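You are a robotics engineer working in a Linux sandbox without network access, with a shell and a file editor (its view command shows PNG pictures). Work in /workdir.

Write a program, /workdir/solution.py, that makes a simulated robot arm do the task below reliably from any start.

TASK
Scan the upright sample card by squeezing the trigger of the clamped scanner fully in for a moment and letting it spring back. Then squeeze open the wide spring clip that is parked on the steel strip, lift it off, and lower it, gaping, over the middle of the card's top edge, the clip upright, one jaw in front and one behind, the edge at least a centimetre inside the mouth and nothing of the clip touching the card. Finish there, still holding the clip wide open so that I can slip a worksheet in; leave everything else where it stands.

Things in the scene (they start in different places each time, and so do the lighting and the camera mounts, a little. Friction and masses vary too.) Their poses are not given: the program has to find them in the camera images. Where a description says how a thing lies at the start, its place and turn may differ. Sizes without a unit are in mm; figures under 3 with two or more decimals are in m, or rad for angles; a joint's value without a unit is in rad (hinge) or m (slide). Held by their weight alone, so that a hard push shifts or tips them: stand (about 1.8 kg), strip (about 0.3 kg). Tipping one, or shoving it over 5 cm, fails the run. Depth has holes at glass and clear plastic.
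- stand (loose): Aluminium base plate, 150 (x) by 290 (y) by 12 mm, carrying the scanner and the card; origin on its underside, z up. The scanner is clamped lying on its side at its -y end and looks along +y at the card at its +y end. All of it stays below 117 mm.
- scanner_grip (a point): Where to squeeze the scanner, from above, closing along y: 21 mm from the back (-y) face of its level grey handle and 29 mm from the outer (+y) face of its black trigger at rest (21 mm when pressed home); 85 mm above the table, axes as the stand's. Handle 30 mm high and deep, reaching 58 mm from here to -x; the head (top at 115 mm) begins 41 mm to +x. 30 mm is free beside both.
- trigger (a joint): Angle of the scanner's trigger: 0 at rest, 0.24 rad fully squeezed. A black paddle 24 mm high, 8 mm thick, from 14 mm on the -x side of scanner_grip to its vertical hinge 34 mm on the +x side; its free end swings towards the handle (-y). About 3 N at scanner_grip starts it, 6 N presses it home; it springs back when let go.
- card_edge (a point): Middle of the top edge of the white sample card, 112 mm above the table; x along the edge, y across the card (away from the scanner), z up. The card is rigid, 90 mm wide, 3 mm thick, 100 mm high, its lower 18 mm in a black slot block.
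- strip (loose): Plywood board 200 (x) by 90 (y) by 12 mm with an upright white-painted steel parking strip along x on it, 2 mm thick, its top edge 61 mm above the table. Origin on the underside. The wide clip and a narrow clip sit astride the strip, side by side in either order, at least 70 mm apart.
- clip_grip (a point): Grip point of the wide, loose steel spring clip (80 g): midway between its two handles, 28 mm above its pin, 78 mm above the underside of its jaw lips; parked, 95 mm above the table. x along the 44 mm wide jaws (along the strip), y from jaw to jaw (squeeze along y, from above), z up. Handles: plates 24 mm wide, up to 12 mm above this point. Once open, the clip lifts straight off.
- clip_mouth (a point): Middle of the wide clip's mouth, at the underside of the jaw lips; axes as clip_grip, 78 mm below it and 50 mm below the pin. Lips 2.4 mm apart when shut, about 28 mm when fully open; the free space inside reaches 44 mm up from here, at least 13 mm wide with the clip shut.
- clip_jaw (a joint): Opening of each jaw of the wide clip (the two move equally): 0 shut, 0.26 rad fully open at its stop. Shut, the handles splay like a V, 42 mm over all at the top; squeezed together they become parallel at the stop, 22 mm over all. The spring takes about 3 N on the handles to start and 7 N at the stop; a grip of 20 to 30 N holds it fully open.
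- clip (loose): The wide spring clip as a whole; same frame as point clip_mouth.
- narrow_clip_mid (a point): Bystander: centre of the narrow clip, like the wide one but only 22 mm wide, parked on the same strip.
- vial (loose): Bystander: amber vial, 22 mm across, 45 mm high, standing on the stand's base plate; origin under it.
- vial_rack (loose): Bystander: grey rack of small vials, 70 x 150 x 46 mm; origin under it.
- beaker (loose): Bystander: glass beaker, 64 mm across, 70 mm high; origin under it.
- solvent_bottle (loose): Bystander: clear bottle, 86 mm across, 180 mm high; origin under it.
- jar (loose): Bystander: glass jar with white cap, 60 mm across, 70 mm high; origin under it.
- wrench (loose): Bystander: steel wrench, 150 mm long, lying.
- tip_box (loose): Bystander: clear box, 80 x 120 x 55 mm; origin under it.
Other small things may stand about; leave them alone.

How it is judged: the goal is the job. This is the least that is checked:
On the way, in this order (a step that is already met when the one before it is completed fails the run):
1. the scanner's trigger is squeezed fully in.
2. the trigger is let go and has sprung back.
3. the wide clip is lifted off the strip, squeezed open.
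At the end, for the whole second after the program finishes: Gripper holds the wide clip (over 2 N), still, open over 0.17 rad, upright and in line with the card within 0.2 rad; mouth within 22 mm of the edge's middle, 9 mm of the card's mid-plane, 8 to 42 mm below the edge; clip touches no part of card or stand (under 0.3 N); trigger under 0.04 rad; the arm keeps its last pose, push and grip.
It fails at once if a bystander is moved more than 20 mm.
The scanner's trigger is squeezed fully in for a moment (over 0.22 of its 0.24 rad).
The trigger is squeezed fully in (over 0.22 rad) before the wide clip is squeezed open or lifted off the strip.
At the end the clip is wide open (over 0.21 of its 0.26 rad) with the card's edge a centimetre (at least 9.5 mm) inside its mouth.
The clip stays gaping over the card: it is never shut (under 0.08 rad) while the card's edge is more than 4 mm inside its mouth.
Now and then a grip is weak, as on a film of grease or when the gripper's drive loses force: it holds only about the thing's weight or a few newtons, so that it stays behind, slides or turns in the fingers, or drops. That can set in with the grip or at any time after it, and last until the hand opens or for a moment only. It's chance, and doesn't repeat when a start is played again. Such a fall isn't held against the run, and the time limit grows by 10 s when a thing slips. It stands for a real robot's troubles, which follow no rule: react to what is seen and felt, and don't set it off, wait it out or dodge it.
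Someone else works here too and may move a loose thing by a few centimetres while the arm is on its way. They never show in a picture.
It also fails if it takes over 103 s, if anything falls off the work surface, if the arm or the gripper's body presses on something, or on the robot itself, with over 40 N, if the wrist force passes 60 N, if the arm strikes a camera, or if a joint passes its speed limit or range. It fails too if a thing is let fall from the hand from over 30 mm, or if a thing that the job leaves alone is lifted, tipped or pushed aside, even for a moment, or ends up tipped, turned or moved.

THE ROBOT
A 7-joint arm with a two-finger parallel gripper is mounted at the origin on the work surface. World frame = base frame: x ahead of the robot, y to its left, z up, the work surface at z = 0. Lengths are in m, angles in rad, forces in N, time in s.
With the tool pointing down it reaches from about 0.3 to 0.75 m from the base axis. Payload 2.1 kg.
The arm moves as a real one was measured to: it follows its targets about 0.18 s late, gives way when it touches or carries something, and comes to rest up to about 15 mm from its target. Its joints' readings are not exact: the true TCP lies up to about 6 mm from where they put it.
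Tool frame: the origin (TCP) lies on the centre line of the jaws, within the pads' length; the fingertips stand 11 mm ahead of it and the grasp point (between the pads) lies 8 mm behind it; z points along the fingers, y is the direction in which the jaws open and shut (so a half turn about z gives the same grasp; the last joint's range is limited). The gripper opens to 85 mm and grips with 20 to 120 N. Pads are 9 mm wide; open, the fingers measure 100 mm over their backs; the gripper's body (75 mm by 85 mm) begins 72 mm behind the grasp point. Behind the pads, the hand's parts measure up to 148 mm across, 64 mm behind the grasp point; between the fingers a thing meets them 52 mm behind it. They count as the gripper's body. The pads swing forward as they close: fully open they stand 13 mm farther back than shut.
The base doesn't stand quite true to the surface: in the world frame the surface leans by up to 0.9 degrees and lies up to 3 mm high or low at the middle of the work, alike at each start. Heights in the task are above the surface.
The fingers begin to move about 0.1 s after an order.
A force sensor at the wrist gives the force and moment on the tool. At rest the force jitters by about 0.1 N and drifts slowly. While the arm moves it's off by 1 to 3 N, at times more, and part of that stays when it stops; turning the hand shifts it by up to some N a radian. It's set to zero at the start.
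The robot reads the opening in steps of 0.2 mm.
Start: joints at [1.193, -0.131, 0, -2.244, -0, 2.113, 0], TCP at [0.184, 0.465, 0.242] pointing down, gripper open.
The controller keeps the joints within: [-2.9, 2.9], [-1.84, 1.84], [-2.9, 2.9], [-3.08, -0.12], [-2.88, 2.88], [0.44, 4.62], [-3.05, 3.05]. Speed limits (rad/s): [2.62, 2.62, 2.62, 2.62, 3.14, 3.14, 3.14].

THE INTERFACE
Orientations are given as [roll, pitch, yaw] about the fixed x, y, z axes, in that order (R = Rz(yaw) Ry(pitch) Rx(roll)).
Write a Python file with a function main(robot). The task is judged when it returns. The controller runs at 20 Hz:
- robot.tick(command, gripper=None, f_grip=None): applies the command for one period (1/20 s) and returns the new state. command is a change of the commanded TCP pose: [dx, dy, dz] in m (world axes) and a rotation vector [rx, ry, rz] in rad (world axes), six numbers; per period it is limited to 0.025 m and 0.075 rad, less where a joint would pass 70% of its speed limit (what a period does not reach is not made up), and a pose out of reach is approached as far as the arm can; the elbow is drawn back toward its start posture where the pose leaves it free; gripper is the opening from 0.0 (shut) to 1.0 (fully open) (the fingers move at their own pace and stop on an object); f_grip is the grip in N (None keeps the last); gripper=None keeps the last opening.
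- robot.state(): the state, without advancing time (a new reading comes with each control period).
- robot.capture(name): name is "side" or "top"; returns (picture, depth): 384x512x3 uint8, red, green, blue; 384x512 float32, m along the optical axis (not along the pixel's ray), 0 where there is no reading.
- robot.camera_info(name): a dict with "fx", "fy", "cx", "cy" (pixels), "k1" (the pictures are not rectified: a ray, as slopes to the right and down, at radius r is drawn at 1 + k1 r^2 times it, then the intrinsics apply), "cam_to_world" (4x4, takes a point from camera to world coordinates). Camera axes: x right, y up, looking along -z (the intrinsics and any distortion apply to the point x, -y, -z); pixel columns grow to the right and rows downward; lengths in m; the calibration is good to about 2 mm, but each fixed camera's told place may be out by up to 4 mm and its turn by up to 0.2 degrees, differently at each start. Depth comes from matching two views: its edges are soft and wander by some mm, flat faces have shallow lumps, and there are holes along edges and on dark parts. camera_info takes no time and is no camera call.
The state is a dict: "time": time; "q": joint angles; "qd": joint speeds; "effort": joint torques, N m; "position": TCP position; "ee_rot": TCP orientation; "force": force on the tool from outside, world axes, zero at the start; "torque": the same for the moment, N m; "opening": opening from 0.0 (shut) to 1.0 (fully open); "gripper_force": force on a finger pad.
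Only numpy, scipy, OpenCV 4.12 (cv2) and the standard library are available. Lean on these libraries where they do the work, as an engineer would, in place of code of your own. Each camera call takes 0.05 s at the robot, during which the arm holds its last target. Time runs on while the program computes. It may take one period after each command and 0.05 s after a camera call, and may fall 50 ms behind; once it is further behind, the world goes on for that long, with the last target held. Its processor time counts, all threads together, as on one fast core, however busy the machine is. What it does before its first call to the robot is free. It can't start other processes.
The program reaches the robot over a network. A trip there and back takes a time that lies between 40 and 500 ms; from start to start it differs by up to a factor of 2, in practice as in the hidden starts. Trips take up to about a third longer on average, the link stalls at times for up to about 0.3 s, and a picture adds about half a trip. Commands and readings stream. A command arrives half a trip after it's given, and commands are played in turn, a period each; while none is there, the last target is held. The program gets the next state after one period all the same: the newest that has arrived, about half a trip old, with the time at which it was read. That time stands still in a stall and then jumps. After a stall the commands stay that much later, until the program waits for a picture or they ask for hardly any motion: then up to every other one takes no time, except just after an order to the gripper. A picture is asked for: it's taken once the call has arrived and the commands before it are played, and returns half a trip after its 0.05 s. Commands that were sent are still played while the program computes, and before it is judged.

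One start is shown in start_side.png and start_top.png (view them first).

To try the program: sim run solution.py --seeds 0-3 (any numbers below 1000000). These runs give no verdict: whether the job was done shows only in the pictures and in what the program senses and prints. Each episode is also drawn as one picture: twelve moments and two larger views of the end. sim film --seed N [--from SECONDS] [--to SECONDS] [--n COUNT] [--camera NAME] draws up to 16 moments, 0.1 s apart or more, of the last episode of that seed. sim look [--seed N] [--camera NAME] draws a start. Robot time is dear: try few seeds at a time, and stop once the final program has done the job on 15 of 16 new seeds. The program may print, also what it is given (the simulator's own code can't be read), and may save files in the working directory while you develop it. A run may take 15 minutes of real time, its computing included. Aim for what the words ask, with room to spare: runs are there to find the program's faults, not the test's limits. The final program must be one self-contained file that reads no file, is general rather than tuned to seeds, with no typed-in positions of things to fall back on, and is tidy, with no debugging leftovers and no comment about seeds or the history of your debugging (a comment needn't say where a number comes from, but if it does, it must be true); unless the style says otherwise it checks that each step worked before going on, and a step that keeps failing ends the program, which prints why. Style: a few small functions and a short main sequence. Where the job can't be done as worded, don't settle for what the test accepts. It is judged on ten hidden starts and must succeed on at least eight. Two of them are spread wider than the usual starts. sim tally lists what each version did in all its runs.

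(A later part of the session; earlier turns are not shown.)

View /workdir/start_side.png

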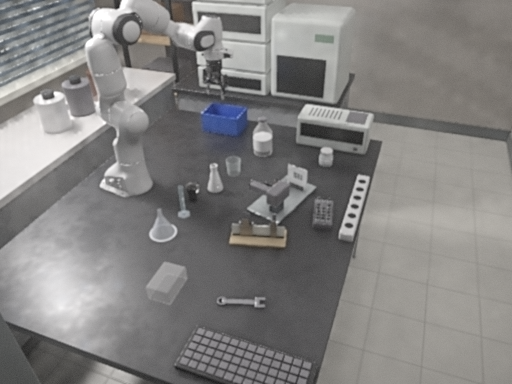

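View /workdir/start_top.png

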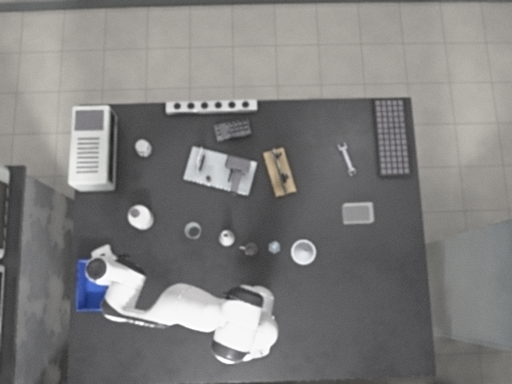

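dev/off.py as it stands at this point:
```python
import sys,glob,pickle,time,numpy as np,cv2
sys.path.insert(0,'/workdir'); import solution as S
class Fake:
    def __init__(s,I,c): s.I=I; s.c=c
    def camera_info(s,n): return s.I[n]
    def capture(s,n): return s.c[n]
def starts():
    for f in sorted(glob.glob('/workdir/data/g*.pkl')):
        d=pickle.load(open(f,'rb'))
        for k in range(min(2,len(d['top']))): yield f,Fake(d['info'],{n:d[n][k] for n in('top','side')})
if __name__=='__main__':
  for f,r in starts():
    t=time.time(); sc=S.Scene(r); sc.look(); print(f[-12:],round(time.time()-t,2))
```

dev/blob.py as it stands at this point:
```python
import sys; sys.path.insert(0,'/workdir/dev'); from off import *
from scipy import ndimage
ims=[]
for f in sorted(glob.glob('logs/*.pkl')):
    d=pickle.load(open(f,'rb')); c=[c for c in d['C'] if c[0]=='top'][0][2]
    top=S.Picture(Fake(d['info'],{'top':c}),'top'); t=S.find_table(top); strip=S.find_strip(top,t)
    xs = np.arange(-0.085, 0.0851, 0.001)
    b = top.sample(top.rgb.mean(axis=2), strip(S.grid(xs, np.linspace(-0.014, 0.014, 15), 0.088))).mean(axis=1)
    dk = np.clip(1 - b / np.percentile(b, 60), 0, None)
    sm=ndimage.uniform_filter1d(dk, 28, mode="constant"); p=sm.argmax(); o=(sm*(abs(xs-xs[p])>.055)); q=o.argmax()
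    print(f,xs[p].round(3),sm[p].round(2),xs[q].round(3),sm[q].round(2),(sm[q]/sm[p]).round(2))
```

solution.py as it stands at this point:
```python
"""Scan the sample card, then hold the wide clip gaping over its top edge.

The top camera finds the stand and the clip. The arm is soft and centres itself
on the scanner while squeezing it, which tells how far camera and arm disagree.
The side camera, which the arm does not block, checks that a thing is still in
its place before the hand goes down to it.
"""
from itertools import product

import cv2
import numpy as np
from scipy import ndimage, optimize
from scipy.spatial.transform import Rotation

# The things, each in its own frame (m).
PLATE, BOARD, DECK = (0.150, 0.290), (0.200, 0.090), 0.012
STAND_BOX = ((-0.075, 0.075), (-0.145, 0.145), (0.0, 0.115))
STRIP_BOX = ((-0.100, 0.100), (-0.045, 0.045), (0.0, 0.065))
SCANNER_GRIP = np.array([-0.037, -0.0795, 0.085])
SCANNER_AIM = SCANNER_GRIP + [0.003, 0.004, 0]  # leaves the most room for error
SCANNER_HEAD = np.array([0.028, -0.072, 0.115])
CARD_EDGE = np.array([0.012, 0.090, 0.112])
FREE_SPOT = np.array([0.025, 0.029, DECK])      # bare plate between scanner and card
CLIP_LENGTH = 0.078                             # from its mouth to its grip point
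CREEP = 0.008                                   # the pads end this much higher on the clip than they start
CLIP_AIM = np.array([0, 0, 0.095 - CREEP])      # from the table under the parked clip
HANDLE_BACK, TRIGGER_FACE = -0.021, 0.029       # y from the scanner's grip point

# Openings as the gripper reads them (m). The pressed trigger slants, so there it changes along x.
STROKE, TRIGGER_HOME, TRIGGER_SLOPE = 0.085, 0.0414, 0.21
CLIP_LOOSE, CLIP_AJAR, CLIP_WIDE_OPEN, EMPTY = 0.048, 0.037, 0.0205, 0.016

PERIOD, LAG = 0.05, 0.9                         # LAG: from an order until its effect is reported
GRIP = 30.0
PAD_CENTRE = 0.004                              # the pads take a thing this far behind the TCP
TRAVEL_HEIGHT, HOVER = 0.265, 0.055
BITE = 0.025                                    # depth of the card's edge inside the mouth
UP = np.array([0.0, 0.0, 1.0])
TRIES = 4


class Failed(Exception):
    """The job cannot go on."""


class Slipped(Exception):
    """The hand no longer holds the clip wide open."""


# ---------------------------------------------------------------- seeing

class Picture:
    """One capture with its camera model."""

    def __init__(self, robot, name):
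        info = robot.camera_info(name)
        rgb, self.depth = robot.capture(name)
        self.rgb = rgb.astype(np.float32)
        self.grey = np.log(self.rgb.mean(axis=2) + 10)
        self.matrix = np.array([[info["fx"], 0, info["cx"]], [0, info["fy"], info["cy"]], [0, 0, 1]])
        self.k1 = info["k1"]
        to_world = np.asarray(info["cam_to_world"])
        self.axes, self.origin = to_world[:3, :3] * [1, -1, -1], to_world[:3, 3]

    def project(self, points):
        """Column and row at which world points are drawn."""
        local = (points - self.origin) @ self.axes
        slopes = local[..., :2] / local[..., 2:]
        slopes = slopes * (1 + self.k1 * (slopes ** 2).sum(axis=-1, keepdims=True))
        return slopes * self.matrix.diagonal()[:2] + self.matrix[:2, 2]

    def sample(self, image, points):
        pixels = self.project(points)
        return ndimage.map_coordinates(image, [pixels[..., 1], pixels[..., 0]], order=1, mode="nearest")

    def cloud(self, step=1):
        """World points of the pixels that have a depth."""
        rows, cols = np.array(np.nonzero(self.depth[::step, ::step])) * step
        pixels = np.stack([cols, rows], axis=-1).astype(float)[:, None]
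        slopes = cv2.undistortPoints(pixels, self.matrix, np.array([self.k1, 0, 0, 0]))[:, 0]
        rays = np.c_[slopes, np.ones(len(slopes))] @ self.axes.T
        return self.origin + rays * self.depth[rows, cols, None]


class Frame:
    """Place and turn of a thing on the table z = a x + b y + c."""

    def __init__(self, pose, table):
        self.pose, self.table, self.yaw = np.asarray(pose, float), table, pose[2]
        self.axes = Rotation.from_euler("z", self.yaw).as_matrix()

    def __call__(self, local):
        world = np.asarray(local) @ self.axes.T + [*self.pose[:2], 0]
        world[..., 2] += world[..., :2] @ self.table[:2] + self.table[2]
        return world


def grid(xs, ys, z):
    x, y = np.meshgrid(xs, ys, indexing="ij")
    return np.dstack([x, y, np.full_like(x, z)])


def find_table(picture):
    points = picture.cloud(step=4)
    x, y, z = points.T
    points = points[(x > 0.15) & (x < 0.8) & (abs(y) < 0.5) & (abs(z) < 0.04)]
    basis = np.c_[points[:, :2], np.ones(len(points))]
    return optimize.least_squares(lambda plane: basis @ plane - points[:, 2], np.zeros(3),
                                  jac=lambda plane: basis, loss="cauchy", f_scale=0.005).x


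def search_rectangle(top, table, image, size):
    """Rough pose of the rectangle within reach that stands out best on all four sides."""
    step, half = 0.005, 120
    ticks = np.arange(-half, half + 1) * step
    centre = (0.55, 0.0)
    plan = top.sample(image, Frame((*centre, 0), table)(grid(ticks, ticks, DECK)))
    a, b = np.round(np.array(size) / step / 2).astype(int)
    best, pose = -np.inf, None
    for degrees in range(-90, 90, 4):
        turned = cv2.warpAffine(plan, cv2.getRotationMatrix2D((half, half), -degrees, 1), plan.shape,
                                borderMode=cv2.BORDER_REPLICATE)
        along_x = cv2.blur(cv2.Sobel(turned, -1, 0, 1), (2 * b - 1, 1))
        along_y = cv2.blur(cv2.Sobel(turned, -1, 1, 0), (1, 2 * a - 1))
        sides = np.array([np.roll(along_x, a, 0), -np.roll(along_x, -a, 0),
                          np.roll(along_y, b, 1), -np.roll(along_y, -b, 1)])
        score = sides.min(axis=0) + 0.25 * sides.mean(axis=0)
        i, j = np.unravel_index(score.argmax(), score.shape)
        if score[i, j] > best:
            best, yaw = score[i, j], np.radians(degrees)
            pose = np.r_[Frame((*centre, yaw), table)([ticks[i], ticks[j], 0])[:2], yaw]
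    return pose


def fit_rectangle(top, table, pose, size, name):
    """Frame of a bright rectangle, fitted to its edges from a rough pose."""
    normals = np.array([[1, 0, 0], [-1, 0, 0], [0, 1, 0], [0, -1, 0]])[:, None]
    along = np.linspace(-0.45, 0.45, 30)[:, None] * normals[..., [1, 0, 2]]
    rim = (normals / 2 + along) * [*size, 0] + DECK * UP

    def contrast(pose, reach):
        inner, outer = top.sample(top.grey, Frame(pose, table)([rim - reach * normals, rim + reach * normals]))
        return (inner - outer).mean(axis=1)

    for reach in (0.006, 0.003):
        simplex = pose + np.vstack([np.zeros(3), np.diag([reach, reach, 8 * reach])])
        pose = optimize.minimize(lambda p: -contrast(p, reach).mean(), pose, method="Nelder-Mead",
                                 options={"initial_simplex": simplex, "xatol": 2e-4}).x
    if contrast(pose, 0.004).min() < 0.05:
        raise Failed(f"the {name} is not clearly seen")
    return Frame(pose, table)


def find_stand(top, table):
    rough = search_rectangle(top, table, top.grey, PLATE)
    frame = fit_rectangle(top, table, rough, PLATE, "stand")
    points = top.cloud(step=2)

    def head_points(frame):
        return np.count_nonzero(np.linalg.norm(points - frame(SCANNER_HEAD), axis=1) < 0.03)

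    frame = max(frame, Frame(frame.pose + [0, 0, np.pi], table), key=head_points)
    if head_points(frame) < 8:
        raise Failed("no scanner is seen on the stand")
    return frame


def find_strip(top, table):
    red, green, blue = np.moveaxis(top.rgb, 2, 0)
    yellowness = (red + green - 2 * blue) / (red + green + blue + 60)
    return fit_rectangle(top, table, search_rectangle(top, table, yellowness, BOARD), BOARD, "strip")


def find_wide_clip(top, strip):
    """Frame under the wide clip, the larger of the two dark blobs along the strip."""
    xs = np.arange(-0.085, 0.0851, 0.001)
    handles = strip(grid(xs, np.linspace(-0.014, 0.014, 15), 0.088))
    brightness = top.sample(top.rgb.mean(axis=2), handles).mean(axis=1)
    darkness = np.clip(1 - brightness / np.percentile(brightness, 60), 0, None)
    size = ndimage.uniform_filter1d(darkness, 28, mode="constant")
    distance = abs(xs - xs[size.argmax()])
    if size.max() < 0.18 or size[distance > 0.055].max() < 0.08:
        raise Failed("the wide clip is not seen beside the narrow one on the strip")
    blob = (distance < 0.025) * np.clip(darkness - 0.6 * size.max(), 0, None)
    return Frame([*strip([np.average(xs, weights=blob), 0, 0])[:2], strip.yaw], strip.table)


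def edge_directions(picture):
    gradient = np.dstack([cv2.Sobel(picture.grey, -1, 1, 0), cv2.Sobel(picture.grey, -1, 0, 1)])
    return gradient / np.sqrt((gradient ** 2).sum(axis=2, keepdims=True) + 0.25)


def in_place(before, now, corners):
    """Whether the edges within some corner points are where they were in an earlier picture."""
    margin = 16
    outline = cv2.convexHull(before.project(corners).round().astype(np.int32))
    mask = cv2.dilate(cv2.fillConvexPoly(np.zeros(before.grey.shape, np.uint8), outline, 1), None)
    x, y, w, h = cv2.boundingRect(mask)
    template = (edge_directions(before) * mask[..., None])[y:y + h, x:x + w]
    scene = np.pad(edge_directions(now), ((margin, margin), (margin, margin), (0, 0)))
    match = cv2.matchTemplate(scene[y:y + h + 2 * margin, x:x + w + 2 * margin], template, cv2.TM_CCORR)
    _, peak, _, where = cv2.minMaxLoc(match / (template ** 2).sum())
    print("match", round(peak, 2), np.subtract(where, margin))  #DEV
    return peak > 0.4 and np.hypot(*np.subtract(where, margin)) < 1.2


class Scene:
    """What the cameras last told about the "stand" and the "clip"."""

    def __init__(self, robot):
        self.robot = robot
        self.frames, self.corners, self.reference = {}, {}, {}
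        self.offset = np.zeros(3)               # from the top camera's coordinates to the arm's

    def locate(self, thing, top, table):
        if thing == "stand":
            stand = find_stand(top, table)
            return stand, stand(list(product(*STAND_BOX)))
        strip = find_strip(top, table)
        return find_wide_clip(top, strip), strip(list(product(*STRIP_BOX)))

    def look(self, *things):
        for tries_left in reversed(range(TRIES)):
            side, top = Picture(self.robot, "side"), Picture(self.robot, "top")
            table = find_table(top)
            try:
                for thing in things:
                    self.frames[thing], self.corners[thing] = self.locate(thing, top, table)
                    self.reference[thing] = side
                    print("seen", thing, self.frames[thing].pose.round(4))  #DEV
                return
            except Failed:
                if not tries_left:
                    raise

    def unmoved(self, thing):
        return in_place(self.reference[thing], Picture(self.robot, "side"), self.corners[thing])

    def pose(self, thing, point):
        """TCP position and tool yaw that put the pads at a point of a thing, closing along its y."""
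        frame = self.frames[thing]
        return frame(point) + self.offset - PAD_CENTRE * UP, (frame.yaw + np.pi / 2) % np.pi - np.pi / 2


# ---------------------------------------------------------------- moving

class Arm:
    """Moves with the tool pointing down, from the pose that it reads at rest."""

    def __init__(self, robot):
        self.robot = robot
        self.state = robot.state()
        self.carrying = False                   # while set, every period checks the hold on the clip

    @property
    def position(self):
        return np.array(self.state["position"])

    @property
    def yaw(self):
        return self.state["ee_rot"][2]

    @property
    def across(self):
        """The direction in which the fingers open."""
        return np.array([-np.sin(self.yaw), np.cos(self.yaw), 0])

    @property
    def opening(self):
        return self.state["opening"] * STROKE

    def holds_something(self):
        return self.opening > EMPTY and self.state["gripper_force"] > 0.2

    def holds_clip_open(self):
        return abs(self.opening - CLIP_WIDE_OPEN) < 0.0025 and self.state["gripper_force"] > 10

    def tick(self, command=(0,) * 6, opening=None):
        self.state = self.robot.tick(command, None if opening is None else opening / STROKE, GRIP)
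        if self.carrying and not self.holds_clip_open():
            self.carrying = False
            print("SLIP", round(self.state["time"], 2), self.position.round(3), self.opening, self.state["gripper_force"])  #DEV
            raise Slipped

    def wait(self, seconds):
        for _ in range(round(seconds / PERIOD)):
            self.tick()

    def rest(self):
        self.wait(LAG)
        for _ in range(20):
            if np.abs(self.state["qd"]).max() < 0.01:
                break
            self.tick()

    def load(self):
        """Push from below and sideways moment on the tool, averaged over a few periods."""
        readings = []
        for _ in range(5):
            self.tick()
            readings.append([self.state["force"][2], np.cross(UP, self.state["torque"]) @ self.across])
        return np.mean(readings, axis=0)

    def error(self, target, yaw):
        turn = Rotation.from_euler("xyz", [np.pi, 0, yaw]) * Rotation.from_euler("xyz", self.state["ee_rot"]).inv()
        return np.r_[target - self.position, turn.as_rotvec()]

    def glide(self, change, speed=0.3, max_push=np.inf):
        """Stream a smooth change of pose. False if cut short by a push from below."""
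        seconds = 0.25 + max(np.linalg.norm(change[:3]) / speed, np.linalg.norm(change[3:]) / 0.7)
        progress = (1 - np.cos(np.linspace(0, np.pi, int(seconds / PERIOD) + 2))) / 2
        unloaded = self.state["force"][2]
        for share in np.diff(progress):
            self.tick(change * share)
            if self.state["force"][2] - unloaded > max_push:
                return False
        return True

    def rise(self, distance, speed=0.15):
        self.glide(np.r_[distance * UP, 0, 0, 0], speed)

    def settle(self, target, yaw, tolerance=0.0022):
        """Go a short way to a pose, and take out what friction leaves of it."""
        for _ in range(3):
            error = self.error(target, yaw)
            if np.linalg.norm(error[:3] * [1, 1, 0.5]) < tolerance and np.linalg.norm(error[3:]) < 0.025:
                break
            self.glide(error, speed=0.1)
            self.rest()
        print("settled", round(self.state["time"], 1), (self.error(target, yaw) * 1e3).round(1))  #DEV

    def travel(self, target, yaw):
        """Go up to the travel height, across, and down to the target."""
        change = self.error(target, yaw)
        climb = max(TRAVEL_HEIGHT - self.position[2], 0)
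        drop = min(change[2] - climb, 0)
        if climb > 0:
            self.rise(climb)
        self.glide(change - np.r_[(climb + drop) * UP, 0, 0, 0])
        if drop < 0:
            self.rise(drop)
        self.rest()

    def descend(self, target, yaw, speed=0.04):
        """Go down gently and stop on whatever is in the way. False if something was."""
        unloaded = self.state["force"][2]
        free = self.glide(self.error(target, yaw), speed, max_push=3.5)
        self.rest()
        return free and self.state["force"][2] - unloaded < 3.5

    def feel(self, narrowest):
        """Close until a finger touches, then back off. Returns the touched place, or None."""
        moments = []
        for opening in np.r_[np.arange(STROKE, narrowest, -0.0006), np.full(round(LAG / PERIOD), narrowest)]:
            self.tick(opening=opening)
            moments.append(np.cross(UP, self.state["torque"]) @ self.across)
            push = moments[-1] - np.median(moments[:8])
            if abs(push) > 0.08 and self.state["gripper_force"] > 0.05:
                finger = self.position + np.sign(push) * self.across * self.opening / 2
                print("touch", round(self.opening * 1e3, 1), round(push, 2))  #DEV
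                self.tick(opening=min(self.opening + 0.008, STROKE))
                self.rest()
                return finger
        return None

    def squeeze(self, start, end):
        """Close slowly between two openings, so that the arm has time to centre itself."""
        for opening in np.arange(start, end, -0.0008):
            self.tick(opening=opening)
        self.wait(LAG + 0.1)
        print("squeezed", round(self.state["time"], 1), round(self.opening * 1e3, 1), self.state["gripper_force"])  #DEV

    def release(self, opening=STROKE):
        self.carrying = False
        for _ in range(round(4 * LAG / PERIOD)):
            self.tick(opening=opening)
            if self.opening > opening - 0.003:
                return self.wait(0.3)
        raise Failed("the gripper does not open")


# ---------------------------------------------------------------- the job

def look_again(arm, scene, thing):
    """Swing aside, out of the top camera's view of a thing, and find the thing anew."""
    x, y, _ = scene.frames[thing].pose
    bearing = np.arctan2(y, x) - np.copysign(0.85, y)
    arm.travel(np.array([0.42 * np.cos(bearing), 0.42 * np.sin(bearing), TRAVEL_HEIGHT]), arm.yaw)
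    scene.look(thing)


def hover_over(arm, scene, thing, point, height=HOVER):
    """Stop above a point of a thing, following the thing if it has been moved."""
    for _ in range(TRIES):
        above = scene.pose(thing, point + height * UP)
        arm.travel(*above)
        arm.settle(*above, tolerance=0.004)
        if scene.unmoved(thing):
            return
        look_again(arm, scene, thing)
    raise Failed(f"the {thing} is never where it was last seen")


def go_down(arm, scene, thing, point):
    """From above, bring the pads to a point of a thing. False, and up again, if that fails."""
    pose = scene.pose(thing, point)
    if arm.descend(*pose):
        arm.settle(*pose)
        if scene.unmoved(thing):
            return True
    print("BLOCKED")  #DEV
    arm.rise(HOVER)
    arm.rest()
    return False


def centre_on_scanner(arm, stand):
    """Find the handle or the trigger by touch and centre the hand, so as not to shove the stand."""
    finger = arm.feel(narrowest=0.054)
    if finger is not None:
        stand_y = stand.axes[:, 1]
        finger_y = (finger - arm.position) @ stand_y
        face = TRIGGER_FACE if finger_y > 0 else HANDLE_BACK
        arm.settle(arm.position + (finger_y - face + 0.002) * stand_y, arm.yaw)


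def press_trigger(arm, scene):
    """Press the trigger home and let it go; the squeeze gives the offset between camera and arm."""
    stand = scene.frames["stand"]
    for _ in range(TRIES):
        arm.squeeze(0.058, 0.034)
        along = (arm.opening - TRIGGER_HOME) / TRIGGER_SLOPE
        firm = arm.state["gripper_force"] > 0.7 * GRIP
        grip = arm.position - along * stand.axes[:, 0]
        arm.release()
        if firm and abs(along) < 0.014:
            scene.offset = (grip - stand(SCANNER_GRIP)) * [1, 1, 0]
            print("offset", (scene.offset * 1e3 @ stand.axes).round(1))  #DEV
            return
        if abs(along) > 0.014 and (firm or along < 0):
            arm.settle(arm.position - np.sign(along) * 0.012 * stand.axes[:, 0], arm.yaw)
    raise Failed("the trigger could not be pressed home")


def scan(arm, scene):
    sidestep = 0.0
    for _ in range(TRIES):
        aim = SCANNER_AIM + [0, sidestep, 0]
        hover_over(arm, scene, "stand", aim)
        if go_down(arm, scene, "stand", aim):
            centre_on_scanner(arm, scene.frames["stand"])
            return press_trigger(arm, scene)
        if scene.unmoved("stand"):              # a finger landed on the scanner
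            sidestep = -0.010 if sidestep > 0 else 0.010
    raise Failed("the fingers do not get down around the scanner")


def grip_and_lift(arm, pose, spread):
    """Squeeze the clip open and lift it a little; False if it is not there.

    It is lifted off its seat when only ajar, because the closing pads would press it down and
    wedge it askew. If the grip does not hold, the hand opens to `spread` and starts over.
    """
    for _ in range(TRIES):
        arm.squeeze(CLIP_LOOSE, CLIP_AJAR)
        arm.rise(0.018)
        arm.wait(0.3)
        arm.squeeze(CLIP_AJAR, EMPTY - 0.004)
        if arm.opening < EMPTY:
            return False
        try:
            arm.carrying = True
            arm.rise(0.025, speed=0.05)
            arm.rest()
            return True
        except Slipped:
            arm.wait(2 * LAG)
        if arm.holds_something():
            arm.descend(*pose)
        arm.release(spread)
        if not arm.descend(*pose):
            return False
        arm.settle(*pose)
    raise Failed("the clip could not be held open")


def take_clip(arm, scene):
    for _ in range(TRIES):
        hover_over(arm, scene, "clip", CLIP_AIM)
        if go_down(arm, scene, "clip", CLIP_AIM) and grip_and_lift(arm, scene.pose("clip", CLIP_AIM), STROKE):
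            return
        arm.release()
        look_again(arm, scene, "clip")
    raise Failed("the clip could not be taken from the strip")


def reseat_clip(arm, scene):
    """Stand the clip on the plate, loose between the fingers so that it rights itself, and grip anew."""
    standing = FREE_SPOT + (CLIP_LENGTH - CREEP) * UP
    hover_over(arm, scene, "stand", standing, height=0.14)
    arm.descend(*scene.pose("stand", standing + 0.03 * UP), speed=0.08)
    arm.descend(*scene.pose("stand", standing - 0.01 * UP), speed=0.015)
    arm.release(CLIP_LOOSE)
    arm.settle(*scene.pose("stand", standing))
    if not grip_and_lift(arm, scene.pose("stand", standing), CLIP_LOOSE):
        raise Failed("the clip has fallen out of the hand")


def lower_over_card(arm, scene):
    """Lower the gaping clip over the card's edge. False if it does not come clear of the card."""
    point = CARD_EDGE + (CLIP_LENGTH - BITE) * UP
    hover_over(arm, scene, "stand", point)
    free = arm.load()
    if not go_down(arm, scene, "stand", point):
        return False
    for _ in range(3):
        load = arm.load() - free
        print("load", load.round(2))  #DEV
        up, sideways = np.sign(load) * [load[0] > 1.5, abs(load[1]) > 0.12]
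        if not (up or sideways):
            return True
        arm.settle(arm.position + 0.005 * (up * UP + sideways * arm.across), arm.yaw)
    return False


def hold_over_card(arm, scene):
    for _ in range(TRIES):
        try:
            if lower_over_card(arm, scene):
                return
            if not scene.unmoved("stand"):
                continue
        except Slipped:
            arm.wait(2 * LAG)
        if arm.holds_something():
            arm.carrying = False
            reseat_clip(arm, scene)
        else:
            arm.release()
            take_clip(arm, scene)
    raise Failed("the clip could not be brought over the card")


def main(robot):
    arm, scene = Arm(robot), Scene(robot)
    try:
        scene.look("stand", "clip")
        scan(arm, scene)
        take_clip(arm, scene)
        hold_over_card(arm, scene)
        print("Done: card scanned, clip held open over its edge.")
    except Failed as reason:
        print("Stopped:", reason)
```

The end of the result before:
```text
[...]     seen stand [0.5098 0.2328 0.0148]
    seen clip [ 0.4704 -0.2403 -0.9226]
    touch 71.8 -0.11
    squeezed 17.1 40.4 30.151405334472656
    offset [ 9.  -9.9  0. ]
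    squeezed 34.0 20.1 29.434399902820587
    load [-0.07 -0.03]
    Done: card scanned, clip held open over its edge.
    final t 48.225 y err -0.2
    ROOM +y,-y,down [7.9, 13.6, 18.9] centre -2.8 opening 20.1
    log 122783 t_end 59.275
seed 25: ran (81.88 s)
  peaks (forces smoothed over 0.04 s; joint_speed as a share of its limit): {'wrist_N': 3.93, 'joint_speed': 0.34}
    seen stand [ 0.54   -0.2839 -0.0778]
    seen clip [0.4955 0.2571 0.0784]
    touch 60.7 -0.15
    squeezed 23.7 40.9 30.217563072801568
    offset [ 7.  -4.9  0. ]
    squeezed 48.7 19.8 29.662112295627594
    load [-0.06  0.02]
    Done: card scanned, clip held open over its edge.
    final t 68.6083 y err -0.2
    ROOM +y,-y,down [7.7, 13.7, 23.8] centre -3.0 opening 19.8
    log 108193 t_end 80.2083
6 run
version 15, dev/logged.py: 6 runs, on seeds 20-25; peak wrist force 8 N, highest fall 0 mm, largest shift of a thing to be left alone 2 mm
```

```bash
cd /workdir; python3 - <<'E'
import pickle,numpy as np
for k in (108193,123137,122783):
    d=pickle.load(open('/workdir/logs/%d.pkl'%k,'rb')); T=d['T'][:d['C'][-1][1]]
    m=np.array([np.abs(t[0]).max()>0 for t in T]); i=0; out=[]
    while i<len(T):
        j=i
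        while j<len(T) and m[j]==m[i]: j+=1
        if m[i]: c=np.sum([t[0] for t in T[i:j]],0)*1e3; out.append('\n  %.1f move %.1fs %s'%(T[i][2]['time'],(j-i)/20,c.round(0)))
        else: out.append(' wait %.1f'%((j-i)/20))
        i=j
    print(k,''.join(out))
E
```

```text
108193 
  1.0 move 4.7s [ 3.160e+02 -8.220e+02 -9.900e+01 -1.000e+00  1.000e+00 -1.271e+03] wait 1.9
  8.2 move 1.6s [ -3.  -1. -52. -11.  -4.   6.] wait 1.9
  11.7 move 0.3s [  1.  -0.  -6.  -2.   4. -16.] wait 4.9
  17.6 move 0.3s [-1. -6.  0.  4.  2.  0.] wait 0.9
  18.8 move 0.3s [ 3. -2.  0.  3.  2.  9.] wait 0.9
  20.0 move 0.3s [ 3. -3.  1.  2.  2.  9.] wait 4.5
  24.8 move 4.9s [  1. 615.  57.   2.   1. 159.] wait 1.9
  31.6 move 0.3s [ -4.   7.   2.   6. -16. -21.] wait 1.9
  33.9 move 0.3s [-5.  1.  2. 13.  4. -9.] wait 1.9
  36.9 move 1.6s [ -0.   0. -55.   3.   1.   7.] wait 0.9
  39.5 move 0.3s [ 4.  1. -5. -2.  4. 10.] wait 0.9
  40.7 move 0.3s [ 5.  2.  1. -1.  0. 10.] wait 0.9
  41.9 move 0.3s [ 3.  1.  0. -2.  3. 10.] wait 2.6
  45.5 move 0.4s [ 0.  0. 18.  0.  0.  0.] wait 2.9
  48.8 move 0.8s [ 0.  0. 25.  0.  0.  0.] wait 0.9
  50.4 move 3.5s [  56. -455.   98.   -2.   10. -156.] wait 1.9
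  55.9 move 0.3s [  1.  -3.  -4.  -6. -25.  -1.] wait 1.9
  58.1 move 0.3s [ -5.  -1.   0. -13.   3.   1.] wait 2.1
  61.3 move 1.6s [ -1.  -1. -55. -10.   3.  -6.] wait 0.9
  63.8 move 0.3s [  5.  -1.  -5.   1.   4. -12.] wait 0.9
  65.1 move 0.3s [  5.  -1.   1.  -0.   1. -11.] wait 0.9
  66.3 move 0.3s [ 4. -1.  1. -0.  2.  0.] wait 0.9
123137 
  1.2 move 4.3s [ 2.520e+02 -7.170e+02 -1.060e+02 -1.000e+00  2.000e+00 -1.428e+03] wait 1.9
  7.5 move 0.3s [ -0.   2.  -1.  11. -17.  15.] wait 1.9
  10.5 move 1.6s [ -2.   2. -55.   2.  -3.  -0.] wait 1.1
  13.2 move 0.3s [ 2. -2. -3. -0.  4. -1.] wait 1.0
  14.5 move 0.3s [ 2. -2.  0. -3.  3. -1.] wait 0.9
  15.7 move 0.3s [ 2. -2.  0. -4.  3. -1.] wait 8.1
  24.8 move 4.5s [ 93. 485.  58.  -6.   4.  66.] wait 1.9
  31.2 move 0.3s [ -7.   7.   3.   6.  -3. -21.] wait 1.9
  33.5 move 0.3s [-5.  0.  1. 10.  4. -5.] wait 1.9
  36.4 move 1.6s [ -0.  -0. -55.   3.  -1.  10.] wait 0.9
  39.0 move 0.3s [ 5.  1. -5. -2.  3. 12.] wait 0.9
  40.2 move 0.3s [ 5.  2.  1. -0.  0. 11.] wait 0.9
  41.5 move 0.3s [ 3.  1. -0. -1.  3.  0.] wait 2.6
  45.0 move 0.4s [ 0.  0. 18.  0.  0.  0.] wait 2.9
  48.4 move 0.8s [ 0.  0. 25.  0.  0.  0.] wait 0.9
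  50.1 move 3.2s [ -14. -338.   98.   -1.   11.  -69.] wait 1.9
  55.2 move 0.3s [  1.  -1.  -5.   4. -27.   2.] wait 2.1
  58.5 move 1.6s [ -2.   1. -55.   2.  -3.  -1.] wait 0.9
  61.0 move 0.3s [ 3. -1. -3. -1.  4. -1.] wait 0.9
  62.2 move 0.3s [ 2. -1.  1. -1.  1. -1.] wait 0.9
  63.4 move 0.3s [ 2. -1.  1. -2.  1. -1.] wait 0.9
122783 
  0.9 move 3.5s [ 2.920e+02 -3.080e+02 -1.070e+02 -1.000e+00  1.000e+00 -1.178e+03] wait 1.9
  6.8 move 1.6s [ -2.   3. -56.  20.  -4.   2.] wait 4.4
  13.3 move 0.4s [  0. -13.   0.  -3.   0.  -0.] wait 4.4
  18.2 move 4.2s [   2. -396.   54.   -4.    1. -927.] wait 1.9
  25.0 move 1.6s [  2.   1. -54.   2.  -3. -11.] wait 3.6
  30.7 move 0.4s [ 0.  0. 18.  0.  0.  0.] wait 2.9
  34.0 move 0.8s [ 0.  0. 25.  0.  0.  0.] wait 0.9
  35.7 move 4.0s [ 50. 562.  99. -11.  16. 925.] wait 2.1
  42.3 move 1.6s [ -2.   3. -56.  19.  -9.  10.] wait 1.9
  45.9 move 0.3s [ 1.  0. -6.  3.  5. 19.] wait 0.9
```

```bash
cd /workdir; cp solution.py dev/solution_dev.py; sed -i '/#DEV/d; s/\[0.012, 0.090, 0.112\]/[0.012, 0.0875, 0.112]/; s/for _ in range(20):/for _ in range(10):/' solution.py
python3 - <<'E'
s=open('solution.py').read()
def rep(a,b):
    global s
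    assert a in s,a; s=s.replace(a,b)
rep('''    @property
    def opening(self):
        return self.state["opening"] * STROKE
''','''    @property
    def opening(self):
        return self.state["opening"] * STROKE

    @property
    def side_moment(self):
        """Moment at the wrist, positive when the fingers are pushed along `across`."""
        return np.cross(UP, self.state["torque"]) @ self.across
''')
rep('''readings.append([self.state["force"][2], np.cross(UP, self.state["torque"]) @ self.across])''','''readings.append([self.state["force"][2], self.side_moment])''')
rep('''moments.append(np.cross(UP, self.state["torque"]) @ self.across)''','''moments.append(self.side_moment)''')
rep('''        for opening in np.r_[np.arange(STROKE, narrowest, -0.0006), np.full(round(LAG / PERIOD), narrowest)]:
            self.tick(opening=opening)
''','''        for opening in np.arange(STROKE, narrowest - 0.01, -0.0006):
            self.tick(opening=max(opening, narrowest))
''')
rep('''        turn = Rotation.from_euler("xyz", [np.pi, 0, yaw]) * Rotation.from_euler("xyz", self.state["ee_rot"]).inv()
        return np.r_[target - self.position, turn.as_rotvec()]''','''        wanted, actual = Rotation.from_euler("xyz", [[np.pi, 0, yaw], self.state["ee_rot"]])
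        return np.r_[target - self.position, (wanted * actual.inv()).as_rotvec()]''')
rep('''        if abs(along) > 0.014 and (firm or along < 0):
''','''        if abs(along) > 0.014 and (firm or along < 0):  # too near the hinge, or past the free end
''')
rep('''def hold_over_card(arm, scene):
''','''def hold_over_card(arm, scene):
    """Bring the clip over the card; a clip that slips is gripped anew or fetched again."""
''')
rep('''def find_stand(top, table):
''','''def find_stand(top, table):
    """Frame of the plate, with -y at the end where the depth shows the scanner's head."""
''')
rep('''    def locate(self, thing, top, table):
        if thing == "stand":
            stand = find_stand(top, table)
            return stand, stand(list(product(*STAND_BOX)))
        strip = find_strip(top, table)
        return find_wide_clip(top, strip), strip(list(product(*STRIP_BOX)))

''','')
rep("self.locate(thing","locate(thing")
rep('''def edge_directions''','''def locate(thing, top, table):
    """A thing's frame, and the corners of a box that moves when it does."""
    if thing == "stand":
        stand = find_stand(top, table)
        return stand, stand(list(product(*STAND_BOX)))
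    strip = find_strip(top, table)
    return find_wide_clip(top, strip), strip(list(product(*STRIP_BOX)))


def edge_directions''')
open('solution.py','w').write(s)
E
cat solution.py; python3 - <<'E'
import sys; sys.path.insert(0,'/workdir/dev'); from off import *
from scipy.spatial.transform import Rotation as R
a,b=R.from_euler('xyz',[[3.14,0,1],[0,0,1]]); print(a.as_rotvec())
for f in sorted(glob.glob('/workdir/logs/*.pkl')):
    d=pickle.load(open(f,'rb')); sc=S.Scene(Fake(d['info'],{c[0]:c[2] for c in d['C'][:2]})); sc.look('stand','clip')
    top=S.Picture(Fake(d['info'],{'top':d['C'][1][2]}),'top'); P=top.cloud(2); fr=sc.frames['stand']
    print([int((np.linalg.norm(P-S.Frame(fr.pose+[0,0,k],fr.table)(S.SCANNER_HEAD),axis=1)<.03).sum()) for k in(0,np.pi)],end=' ')
E
```

```text
"""Scan the sample card, then hold the wide clip gaping over its top edge.

The top camera finds the stand and the clip. The arm is soft and centres itself
on the scanner while squeezing it, which tells how far camera and arm disagree.
The side camera, which the arm does not block, checks that a thing is still in
its place before the hand goes down to it.
"""
from itertools import product

import cv2
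import numpy as np
from scipy import ndimage, optimize
from scipy.spatial.transform import Rotation

# The things, each in its own frame (m).
PLATE, BOARD, DECK = (0.150, 0.290), (0.200, 0.090), 0.012
STAND_BOX = ((-0.075, 0.075), (-0.145, 0.145), (0.0, 0.115))
STRIP_BOX = ((-0.100, 0.100), (-0.045, 0.045), (0.0, 0.065))
SCANNER_GRIP = np.array([-0.037, -0.0795, 0.085])
SCANNER_AIM = SCANNER_GRIP + [0.003, 0.004, 0]  # leaves the most room for error
SCANNER_HEAD = np.array([0.028, -0.072, 0.115])
CARD_EDGE = np.array([0.012, 0.0875, 0.112])
FREE_SPOT = np.array([0.025, 0.029, DECK])      # bare plate between scanner and card
CLIP_LENGTH = 0.078                             # from its mouth to its grip point
CREEP = 0.008                                   # the pads end this much higher on the clip than they start
CLIP_AIM = np.array([0, 0, 0.095 - CREEP])      # from the table under the parked clip
HANDLE_BACK, TRIGGER_FACE = -0.021, 0.029       # y from the scanner's grip point

# Openings as the gripper reads them (m). The pressed trigger slants, so there it changes along x.
STROKE, TRIGGER_HOME, TRIGGER_SLOPE = 0.085, 0.0414, 0.21
CLIP_LOOSE, CLIP_AJAR, CLIP_WIDE_OPEN, EMPTY = 0.048, 0.037, 0.0205, 0.016

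PERIOD, LAG = 0.05, 0.9                         # LAG: from an order until its effect is reported
GRIP = 30.0
PAD_CENTRE = 0.004                              # the pads take a thing this far behind the TCP
TRAVEL_HEIGHT, HOVER = 0.265, 0.055
BITE = 0.025                                    # depth of the card's edge inside the mouth
UP = np.array([0.0, 0.0, 1.0])
TRIES = 4


class Failed(Exception):
    """The job cannot go on."""


class Slipped(Exception):
    """The hand no longer holds the clip wide open."""


# ---------------------------------------------------------------- seeing

class Picture:
    """One capture with its camera model."""

    def __init__(self, robot, name):
        info = robot.camera_info(name)
        rgb, self.depth = robot.capture(name)
        self.rgb = rgb.astype(np.float32)
        self.grey = np.log(self.rgb.mean(axis=2) + 10)
        self.matrix = np.array([[info["fx"], 0, info["cx"]], [0, info["fy"], info["cy"]], [0, 0, 1]])
        self.k1 = info["k1"]
        to_world = np.asarray(info["cam_to_world"])
        self.axes, self.origin = to_world[:3, :3] * [1, -1, -1], to_world[:3, 3]

    def project(self, points):
        """Column and row at which world points are drawn."""
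        local = (points - self.origin) @ self.axes
        slopes = local[..., :2] / local[..., 2:]
        slopes = slopes * (1 + self.k1 * (slopes ** 2).sum(axis=-1, keepdims=True))
        return slopes * self.matrix.diagonal()[:2] + self.matrix[:2, 2]

    def sample(self, image, points):
        pixels = self.project(points)
        return ndimage.map_coordinates(image, [pixels[..., 1], pixels[..., 0]], order=1, mode="nearest")

    def cloud(self, step=1):
        """World points of the pixels that have a depth."""
        rows, cols = np.array(np.nonzero(self.depth[::step, ::step])) * step
        pixels = np.stack([cols, rows], axis=-1).astype(float)[:, None]
        slopes = cv2.undistortPoints(pixels, self.matrix, np.array([self.k1, 0, 0, 0]))[:, 0]
        rays = np.c_[slopes, np.ones(len(slopes))] @ self.axes.T
        return self.origin + rays * self.depth[rows, cols, None]


class Frame:
    """Place and turn of a thing on the table z = a x + b y + c."""

    def __init__(self, pose, table):
        self.pose, self.table, self.yaw = np.asarray(pose, float), table, pose[2]
        self.axes = Rotation.from_euler("z", self.yaw).as_matrix()

    def __call__(self, local):
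        world = np.asarray(local) @ self.axes.T + [*self.pose[:2], 0]
        world[..., 2] += world[..., :2] @ self.table[:2] + self.table[2]
        return world


def grid(xs, ys, z):
    x, y = np.meshgrid(xs, ys, indexing="ij")
    return np.dstack([x, y, np.full_like(x, z)])


def find_table(picture):
    points = picture.cloud(step=4)
    x, y, z = points.T
    points = points[(x > 0.15) & (x < 0.8) & (abs(y) < 0.5) & (abs(z) < 0.04)]
    basis = np.c_[points[:, :2], np.ones(len(points))]
    return optimize.least_squares(lambda plane: basis @ plane - points[:, 2], np.zeros(3),
                                  jac=lambda plane: basis, loss="cauchy", f_scale=0.005).x


def search_rectangle(top, table, image, size):
    """Rough pose of the rectangle within reach that stands out best on all four sides."""
    step, half = 0.005, 120
    ticks = np.arange(-half, half + 1) * step
    centre = (0.55, 0.0)
    plan = top.sample(image, Frame((*centre, 0), table)(grid(ticks, ticks, DECK)))
    a, b = np.round(np.array(size) / step / 2).astype(int)
    best, pose = -np.inf, None
    for degrees in range(-90, 90, 4):
        turned = cv2.warpAffine(plan, cv2.getRotationMatrix2D((half, half), -degrees, 1), plan.shape,
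                                borderMode=cv2.BORDER_REPLICATE)
        along_x = cv2.blur(cv2.Sobel(turned, -1, 0, 1), (2 * b - 1, 1))
        along_y = cv2.blur(cv2.Sobel(turned, -1, 1, 0), (1, 2 * a - 1))
        sides = np.array([np.roll(along_x, a, 0), -np.roll(along_x, -a, 0),
                          np.roll(along_y, b, 1), -np.roll(along_y, -b, 1)])
        score = sides.min(axis=0) + 0.25 * sides.mean(axis=0)
        i, j = np.unravel_index(score.argmax(), score.shape)
        if score[i, j] > best:
            best, yaw = score[i, j], np.radians(degrees)
            pose = np.r_[Frame((*centre, yaw), table)([ticks[i], ticks[j], 0])[:2], yaw]
    return pose


def fit_rectangle(top, table, pose, size, name):
    """Frame of a bright rectangle, fitted to its edges from a rough pose."""
    normals = np.array([[1, 0, 0], [-1, 0, 0], [0, 1, 0], [0, -1, 0]])[:, None]
    along = np.linspace(-0.45, 0.45, 30)[:, None] * normals[..., [1, 0, 2]]
    rim = (normals / 2 + along) * [*size, 0] + DECK * UP

    def contrast(pose, reach):
        inner, outer = top.sample(top.grey, Frame(pose, table)([rim - reach * normals, rim + reach * normals]))
        return (inner - outer).mean(axis=1)

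    for reach in (0.006, 0.003):
        simplex = pose + np.vstack([np.zeros(3), np.diag([reach, reach, 8 * reach])])
        pose = optimize.minimize(lambda p: -contrast(p, reach).mean(), pose, method="Nelder-Mead",
                                 options={"initial_simplex": simplex, "xatol": 2e-4}).x
    if contrast(pose, 0.004).min() < 0.05:
        raise Failed(f"the {name} is not clearly seen")
    return Frame(pose, table)


def find_stand(top, table):
    """Frame of the plate, with -y at the end where the depth shows the scanner's head."""
    rough = search_rectangle(top, table, top.grey, PLATE)
    frame = fit_rectangle(top, table, rough, PLATE, "stand")
    points = top.cloud(step=2)

    def head_points(frame):
        return np.count_nonzero(np.linalg.norm(points - frame(SCANNER_HEAD), axis=1) < 0.03)

    frame = max(frame, Frame(frame.pose + [0, 0, np.pi], table), key=head_points)
    if head_points(frame) < 8:
        raise Failed("no scanner is seen on the stand")
    return frame


def find_strip(top, table):
    red, green, blue = np.moveaxis(top.rgb, 2, 0)
    yellowness = (red + green - 2 * blue) / (red + green + blue + 60)
    return fit_rectangle(top, table, search_rectangle(top, table, yellowness, BOARD), BOARD, "strip")


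def find_wide_clip(top, strip):
    """Frame under the wide clip, the larger of the two dark blobs along the strip."""
    xs = np.arange(-0.085, 0.0851, 0.001)
    handles = strip(grid(xs, np.linspace(-0.014, 0.014, 15), 0.088))
    brightness = top.sample(top.rgb.mean(axis=2), handles).mean(axis=1)
    darkness = np.clip(1 - brightness / np.percentile(brightness, 60), 0, None)
    size = ndimage.uniform_filter1d(darkness, 28, mode="constant")
    distance = abs(xs - xs[size.argmax()])
    if size.max() < 0.18 or size[distance > 0.055].max() < 0.08:
        raise Failed("the wide clip is not seen beside the narrow one on the strip")
    blob = (distance < 0.025) * np.clip(darkness - 0.6 * size.max(), 0, None)
    return Frame([*strip([np.average(xs, weights=blob), 0, 0])[:2], strip.yaw], strip.table)


def locate(thing, top, table):
    """A thing's frame, and the corners of a box that moves when it does."""
    if thing == "stand":
        stand = find_stand(top, table)
        return stand, stand(list(product(*STAND_BOX)))
    strip = find_strip(top, table)
    return find_wide_clip(top, strip), strip(list(product(*STRIP_BOX)))


def edge_directions(picture):
    gradient = np.dstack([cv2.Sobel(picture.grey, -1, 1, 0), cv2.Sobel(picture.grey, -1, 0, 1)])
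    return gradient / np.sqrt((gradient ** 2).sum(axis=2, keepdims=True) + 0.25)


def in_place(before, now, corners):
    """Whether the edges within some corner points are where they were in an earlier picture."""
    margin = 16
    outline = cv2.convexHull(before.project(corners).round().astype(np.int32))
    mask = cv2.dilate(cv2.fillConvexPoly(np.zeros(before.grey.shape, np.uint8), outline, 1), None)
    x, y, w, h = cv2.boundingRect(mask)
    template = (edge_directions(before) * mask[..., None])[y:y + h, x:x + w]
    scene = np.pad(edge_directions(now), ((margin, margin), (margin, margin), (0, 0)))
    match = cv2.matchTemplate(scene[y:y + h + 2 * margin, x:x + w + 2 * margin], template, cv2.TM_CCORR)
    _, peak, _, where = cv2.minMaxLoc(match / (template ** 2).sum())
    return peak > 0.4 and np.hypot(*np.subtract(where, margin)) < 1.2


class Scene:
    """What the cameras last told about the "stand" and the "clip"."""

    def __init__(self, robot):
        self.robot = robot
        self.frames, self.corners, self.reference = {}, {}, {}
        self.offset = np.zeros(3)               # from the top camera's coordinates to the arm's

    def look(self, *things):
        for tries_left in reversed(range(TRIES)):
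            side, top = Picture(self.robot, "side"), Picture(self.robot, "top")
            table = find_table(top)
            try:
                for thing in things:
                    self.frames[thing], self.corners[thing] = locate(thing, top, table)
                    self.reference[thing] = side
                return
            except Failed:
                if not tries_left:
                    raise

    def unmoved(self, thing):
        return in_place(self.reference[thing], Picture(self.robot, "side"), self.corners[thing])

    def pose(self, thing, point):
        """TCP position and tool yaw that put the pads at a point of a thing, closing along its y."""
        frame = self.frames[thing]
        return frame(point) + self.offset - PAD_CENTRE * UP, (frame.yaw + np.pi / 2) % np.pi - np.pi / 2


# ---------------------------------------------------------------- moving

class Arm:
    """Moves with the tool pointing down, from the pose that it reads at rest."""

    def __init__(self, robot):
        self.robot = robot
        self.state = robot.state()
        self.carrying = False                   # while set, every period checks the hold on the clip

    @property
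    def position(self):
        return np.array(self.state["position"])

    @property
    def yaw(self):
        return self.state["ee_rot"][2]

    @property
    def across(self):
        """The direction in which the fingers open."""
        return np.array([-np.sin(self.yaw), np.cos(self.yaw), 0])

    @property
    def opening(self):
        return self.state["opening"] * STROKE

    @property
    def side_moment(self):
        """Moment at the wrist, positive when the fingers are pushed along `across`."""
        return np.cross(UP, self.state["torque"]) @ self.across

    def holds_something(self):
        return self.opening > EMPTY and self.state["gripper_force"] > 0.2

    def holds_clip_open(self):
        return abs(self.opening - CLIP_WIDE_OPEN) < 0.0025 and self.state["gripper_force"] > 10

    def tick(self, command=(0,) * 6, opening=None):
        self.state = self.robot.tick(command, None if opening is None else opening / STROKE, GRIP)
        if self.carrying and not self.holds_clip_open():
            self.carrying = False
            raise Slipped

    def wait(self, seconds):
        for _ in range(round(seconds / PERIOD)):
            self.tick()

    def rest(self):
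        self.wait(LAG)
        for _ in range(10):
            if np.abs(self.state["qd"]).max() < 0.01:
                break
            self.tick()

    def load(self):
        """Push from below and sideways moment on the tool, averaged over a few periods."""
        readings = []
        for _ in range(5):
            self.tick()
            readings.append([self.state["force"][2], self.side_moment])
        return np.mean(readings, axis=0)

    def error(self, target, yaw):
        wanted, actual = Rotation.from_euler("xyz", [[np.pi, 0, yaw], self.state["ee_rot"]])
        return np.r_[target - self.position, (wanted * actual.inv()).as_rotvec()]

    def glide(self, change, speed=0.3, max_push=np.inf):
        """Stream a smooth change of pose. False if cut short by a push from below."""
        seconds = 0.25 + max(np.linalg.norm(change[:3]) / speed, np.linalg.norm(change[3:]) / 0.7)
        progress = (1 - np.cos(np.linspace(0, np.pi, int(seconds / PERIOD) + 2))) / 2
        unloaded = self.state["force"][2]
        for share in np.diff(progress):
            self.tick(change * share)
            if self.state["force"][2] - unloaded > max_push:
                return False
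        return True

    def rise(self, distance, speed=0.15):
        self.glide(np.r_[distance * UP, 0, 0, 0], speed)

    def settle(self, target, yaw, tolerance=0.0022):
        """Go a short way to a pose, and take out what friction leaves of it."""
        for _ in range(3):
            error = self.error(target, yaw)
            if np.linalg.norm(error[:3] * [1, 1, 0.5]) < tolerance and np.linalg.norm(error[3:]) < 0.025:
                break
            self.glide(error, speed=0.1)
            self.rest()

    def travel(self, target, yaw):
        """Go up to the travel height, across, and down to the target."""
        change = self.error(target, yaw)
        climb = max(TRAVEL_HEIGHT - self.position[2], 0)
        drop = min(change[2] - climb, 0)
        if climb > 0:
            self.rise(climb)
        self.glide(change - np.r_[(climb + drop) * UP, 0, 0, 0])
        if drop < 0:
            self.rise(drop)
        self.rest()

    def descend(self, target, yaw, speed=0.04):
        """Go down gently and stop on whatever is in the way. False if something was."""
        unloaded = self.state["force"][2]
        free = self.glide(self.error(target, yaw), speed, max_push=3.5)
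        self.rest()
        return free and self.state["force"][2] - unloaded < 3.5

    def feel(self, narrowest):
        """Close until a finger touches, then back off. Returns the touched place, or None."""
        moments = []
        for opening in np.arange(STROKE, narrowest - 0.01, -0.0006):
            self.tick(opening=max(opening, narrowest))
            moments.append(self.side_moment)
            push = moments[-1] - np.median(moments[:8])
            if abs(push) > 0.08 and self.state["gripper_force"] > 0.05:
                finger = self.position + np.sign(push) * self.across * self.opening / 2
                self.tick(opening=min(self.opening + 0.008, STROKE))
                self.rest()
                return finger
        return None

    def squeeze(self, start, end):
        """Close slowly between two openings, so that the arm has time to centre itself."""
        for opening in np.arange(start, end, -0.0008):
            self.tick(opening=opening)
        self.wait(LAG + 0.1)

    def release(self, opening=STROKE):
        self.carrying = False
        for _ in range(round(4 * LAG / PERIOD)):
            self.tick(opening=opening)
            if self.opening > opening - 0.003:
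                return self.wait(0.3)
        raise Failed("the gripper does not open")


# ---------------------------------------------------------------- the job

def look_again(arm, scene, thing):
    """Swing aside, out of the top camera's view of a thing, and find the thing anew."""
    x, y, _ = scene.frames[thing].pose
    bearing = np.arctan2(y, x) - np.copysign(0.85, y)
    arm.travel(np.array([0.42 * np.cos(bearing), 0.42 * np.sin(bearing), TRAVEL_HEIGHT]), arm.yaw)
    scene.look(thing)


def hover_over(arm, scene, thing, point, height=HOVER):
    """Stop above a point of a thing, following the thing if it has been moved."""
    for _ in range(TRIES):
        above = scene.pose(thing, point + height * UP)
        arm.travel(*above)
        arm.settle(*above, tolerance=0.004)
        if scene.unmoved(thing):
            return
        look_again(arm, scene, thing)
    raise Failed(f"the {thing} is never where it was last seen")


def go_down(arm, scene, thing, point):
    """From above, bring the pads to a point of a thing. False, and up again, if that fails."""
    pose = scene.pose(thing, point)
    if arm.descend(*pose):
        arm.settle(*pose)
        if scene.unmoved(thing):
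            return True
    arm.rise(HOVER)
    arm.rest()
    return False


def centre_on_scanner(arm, stand):
    """Find the handle or the trigger by touch and centre the hand, so as not to shove the stand."""
    finger = arm.feel(narrowest=0.054)
    if finger is not None:
        stand_y = stand.axes[:, 1]
        finger_y = (finger - arm.position) @ stand_y
        face = TRIGGER_FACE if finger_y > 0 else HANDLE_BACK
        arm.settle(arm.position + (finger_y - face + 0.002) * stand_y, arm.yaw)


def press_trigger(arm, scene):
    """Press the trigger home and let it go; the squeeze gives the offset between camera and arm."""
    stand = scene.frames["stand"]
    for _ in range(TRIES):
        arm.squeeze(0.058, 0.034)
        along = (arm.opening - TRIGGER_HOME) / TRIGGER_SLOPE
        firm = arm.state["gripper_force"] > 0.7 * GRIP
        grip = arm.position - along * stand.axes[:, 0]
        arm.release()
        if firm and abs(along) < 0.014:
            scene.offset = (grip - stand(SCANNER_GRIP)) * [1, 1, 0]
            return
        if abs(along) > 0.014 and (firm or along < 0):  # too near the hinge, or past the free end
            arm.settle(arm.position - np.sign(along) * 0.012 * stand.axes[:, 0], arm.yaw)
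    raise Failed("the trigger could not be pressed home")


def scan(arm, scene):
    sidestep = 0.0
    for _ in range(TRIES):
        aim = SCANNER_AIM + [0, sidestep, 0]
        hover_over(arm, scene, "stand", aim)
        if go_down(arm, scene, "stand", aim):
            centre_on_scanner(arm, scene.frames["stand"])
            return press_trigger(arm, scene)
        if scene.unmoved("stand"):              # a finger landed on the scanner
            sidestep = -0.010 if sidestep > 0 else 0.010
    raise Failed("the fingers do not get down around the scanner")


def grip_and_lift(arm, pose, spread):
    """Squeeze the clip open and lift it a little; False if it is not there.

    It is lifted off its seat when only ajar, because the closing pads would press it down and
    wedge it askew. If the grip does not hold, the hand opens to `spread` and starts over.
    """
    for _ in range(TRIES):
        arm.squeeze(CLIP_LOOSE, CLIP_AJAR)
        arm.rise(0.018)
        arm.wait(0.3)
        arm.squeeze(CLIP_AJAR, EMPTY - 0.004)
        if arm.opening < EMPTY:
            return False
        try:
            arm.carrying = True
            arm.rise(0.025, speed=0.05)
            arm.rest()
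            return True
        except Slipped:
            arm.wait(2 * LAG)
        if arm.holds_something():
            arm.descend(*pose)
        arm.release(spread)
        if not arm.descend(*pose):
            return False
        arm.settle(*pose)
    raise Failed("the clip could not be held open")


def take_clip(arm, scene):
    for _ in range(TRIES):
        hover_over(arm, scene, "clip", CLIP_AIM)
        if go_down(arm, scene, "clip", CLIP_AIM) and grip_and_lift(arm, scene.pose("clip", CLIP_AIM), STROKE):
            return
        arm.release()
        look_again(arm, scene, "clip")
    raise Failed("the clip could not be taken from the strip")


def reseat_clip(arm, scene):
    """Stand the clip on the plate, loose between the fingers so that it rights itself, and grip anew."""
    standing = FREE_SPOT + (CLIP_LENGTH - CREEP) * UP
    hover_over(arm, scene, "stand", standing, height=0.14)
    arm.descend(*scene.pose("stand", standing + 0.03 * UP), speed=0.08)
    arm.descend(*scene.pose("stand", standing - 0.01 * UP), speed=0.015)
    arm.release(CLIP_LOOSE)
    arm.settle(*scene.pose("stand", standing))
    if not grip_and_lift(arm, scene.pose("stand", standing), CLIP_LOOSE):
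        raise Failed("the clip has fallen out of the hand")


def lower_over_card(arm, scene):
    """Lower the gaping clip over the card's edge. False if it does not come clear of the card."""
    point = CARD_EDGE + (CLIP_LENGTH - BITE) * UP
    hover_over(arm, scene, "stand", point)
    free = arm.load()
    if not go_down(arm, scene, "stand", point):
        return False
    for _ in range(3):
        load = arm.load() - free
        up, sideways = np.sign(load) * [load[0] > 1.5, abs(load[1]) > 0.12]
        if not (up or sideways):
            return True
        arm.settle(arm.position + 0.005 * (up * UP + sideways * arm.across), arm.yaw)
    return False


def hold_over_card(arm, scene):
    """Bring the clip over the card; a clip that slips is gripped anew or fetched again."""
    for _ in range(TRIES):
        try:
            if lower_over_card(arm, scene):
                return
            if not scene.unmoved("stand"):
                continue
        except Slipped:
            arm.wait(2 * LAG)
        if arm.holds_something():
            arm.carrying = False
            reseat_clip(arm, scene)
        else:
            arm.release()
            take_clip(arm, scene)
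    raise Failed("the clip could not be brought over the card")


def main(robot):
    arm, scene = Arm(robot), Scene(robot)
    try:
        scene.look("stand", "clip")
        scan(arm, scene)
        take_clip(arm, scene)
        hold_over_card(arm, scene)
        print("Done: card scanned, clip held open over its edge.")
    except Failed as reason:
        print("Stopped:", reason)
[2.75578014e+00 1.50548955e+00 1.19886193e-03]
[33, 0] [0, 0] [30, 0] [33, 0] [35, 0] [32, 0] [28, 0] [36, 0] [33, 0] [31, 0] [33, 0] [32, 0] [35, 0] [32, 0] [31, 0] [33, 0] [34, 0] [31, 0] [28, 0] [36, 0] [28, 0] [32, 0] [34, 0] [32, 0]
```

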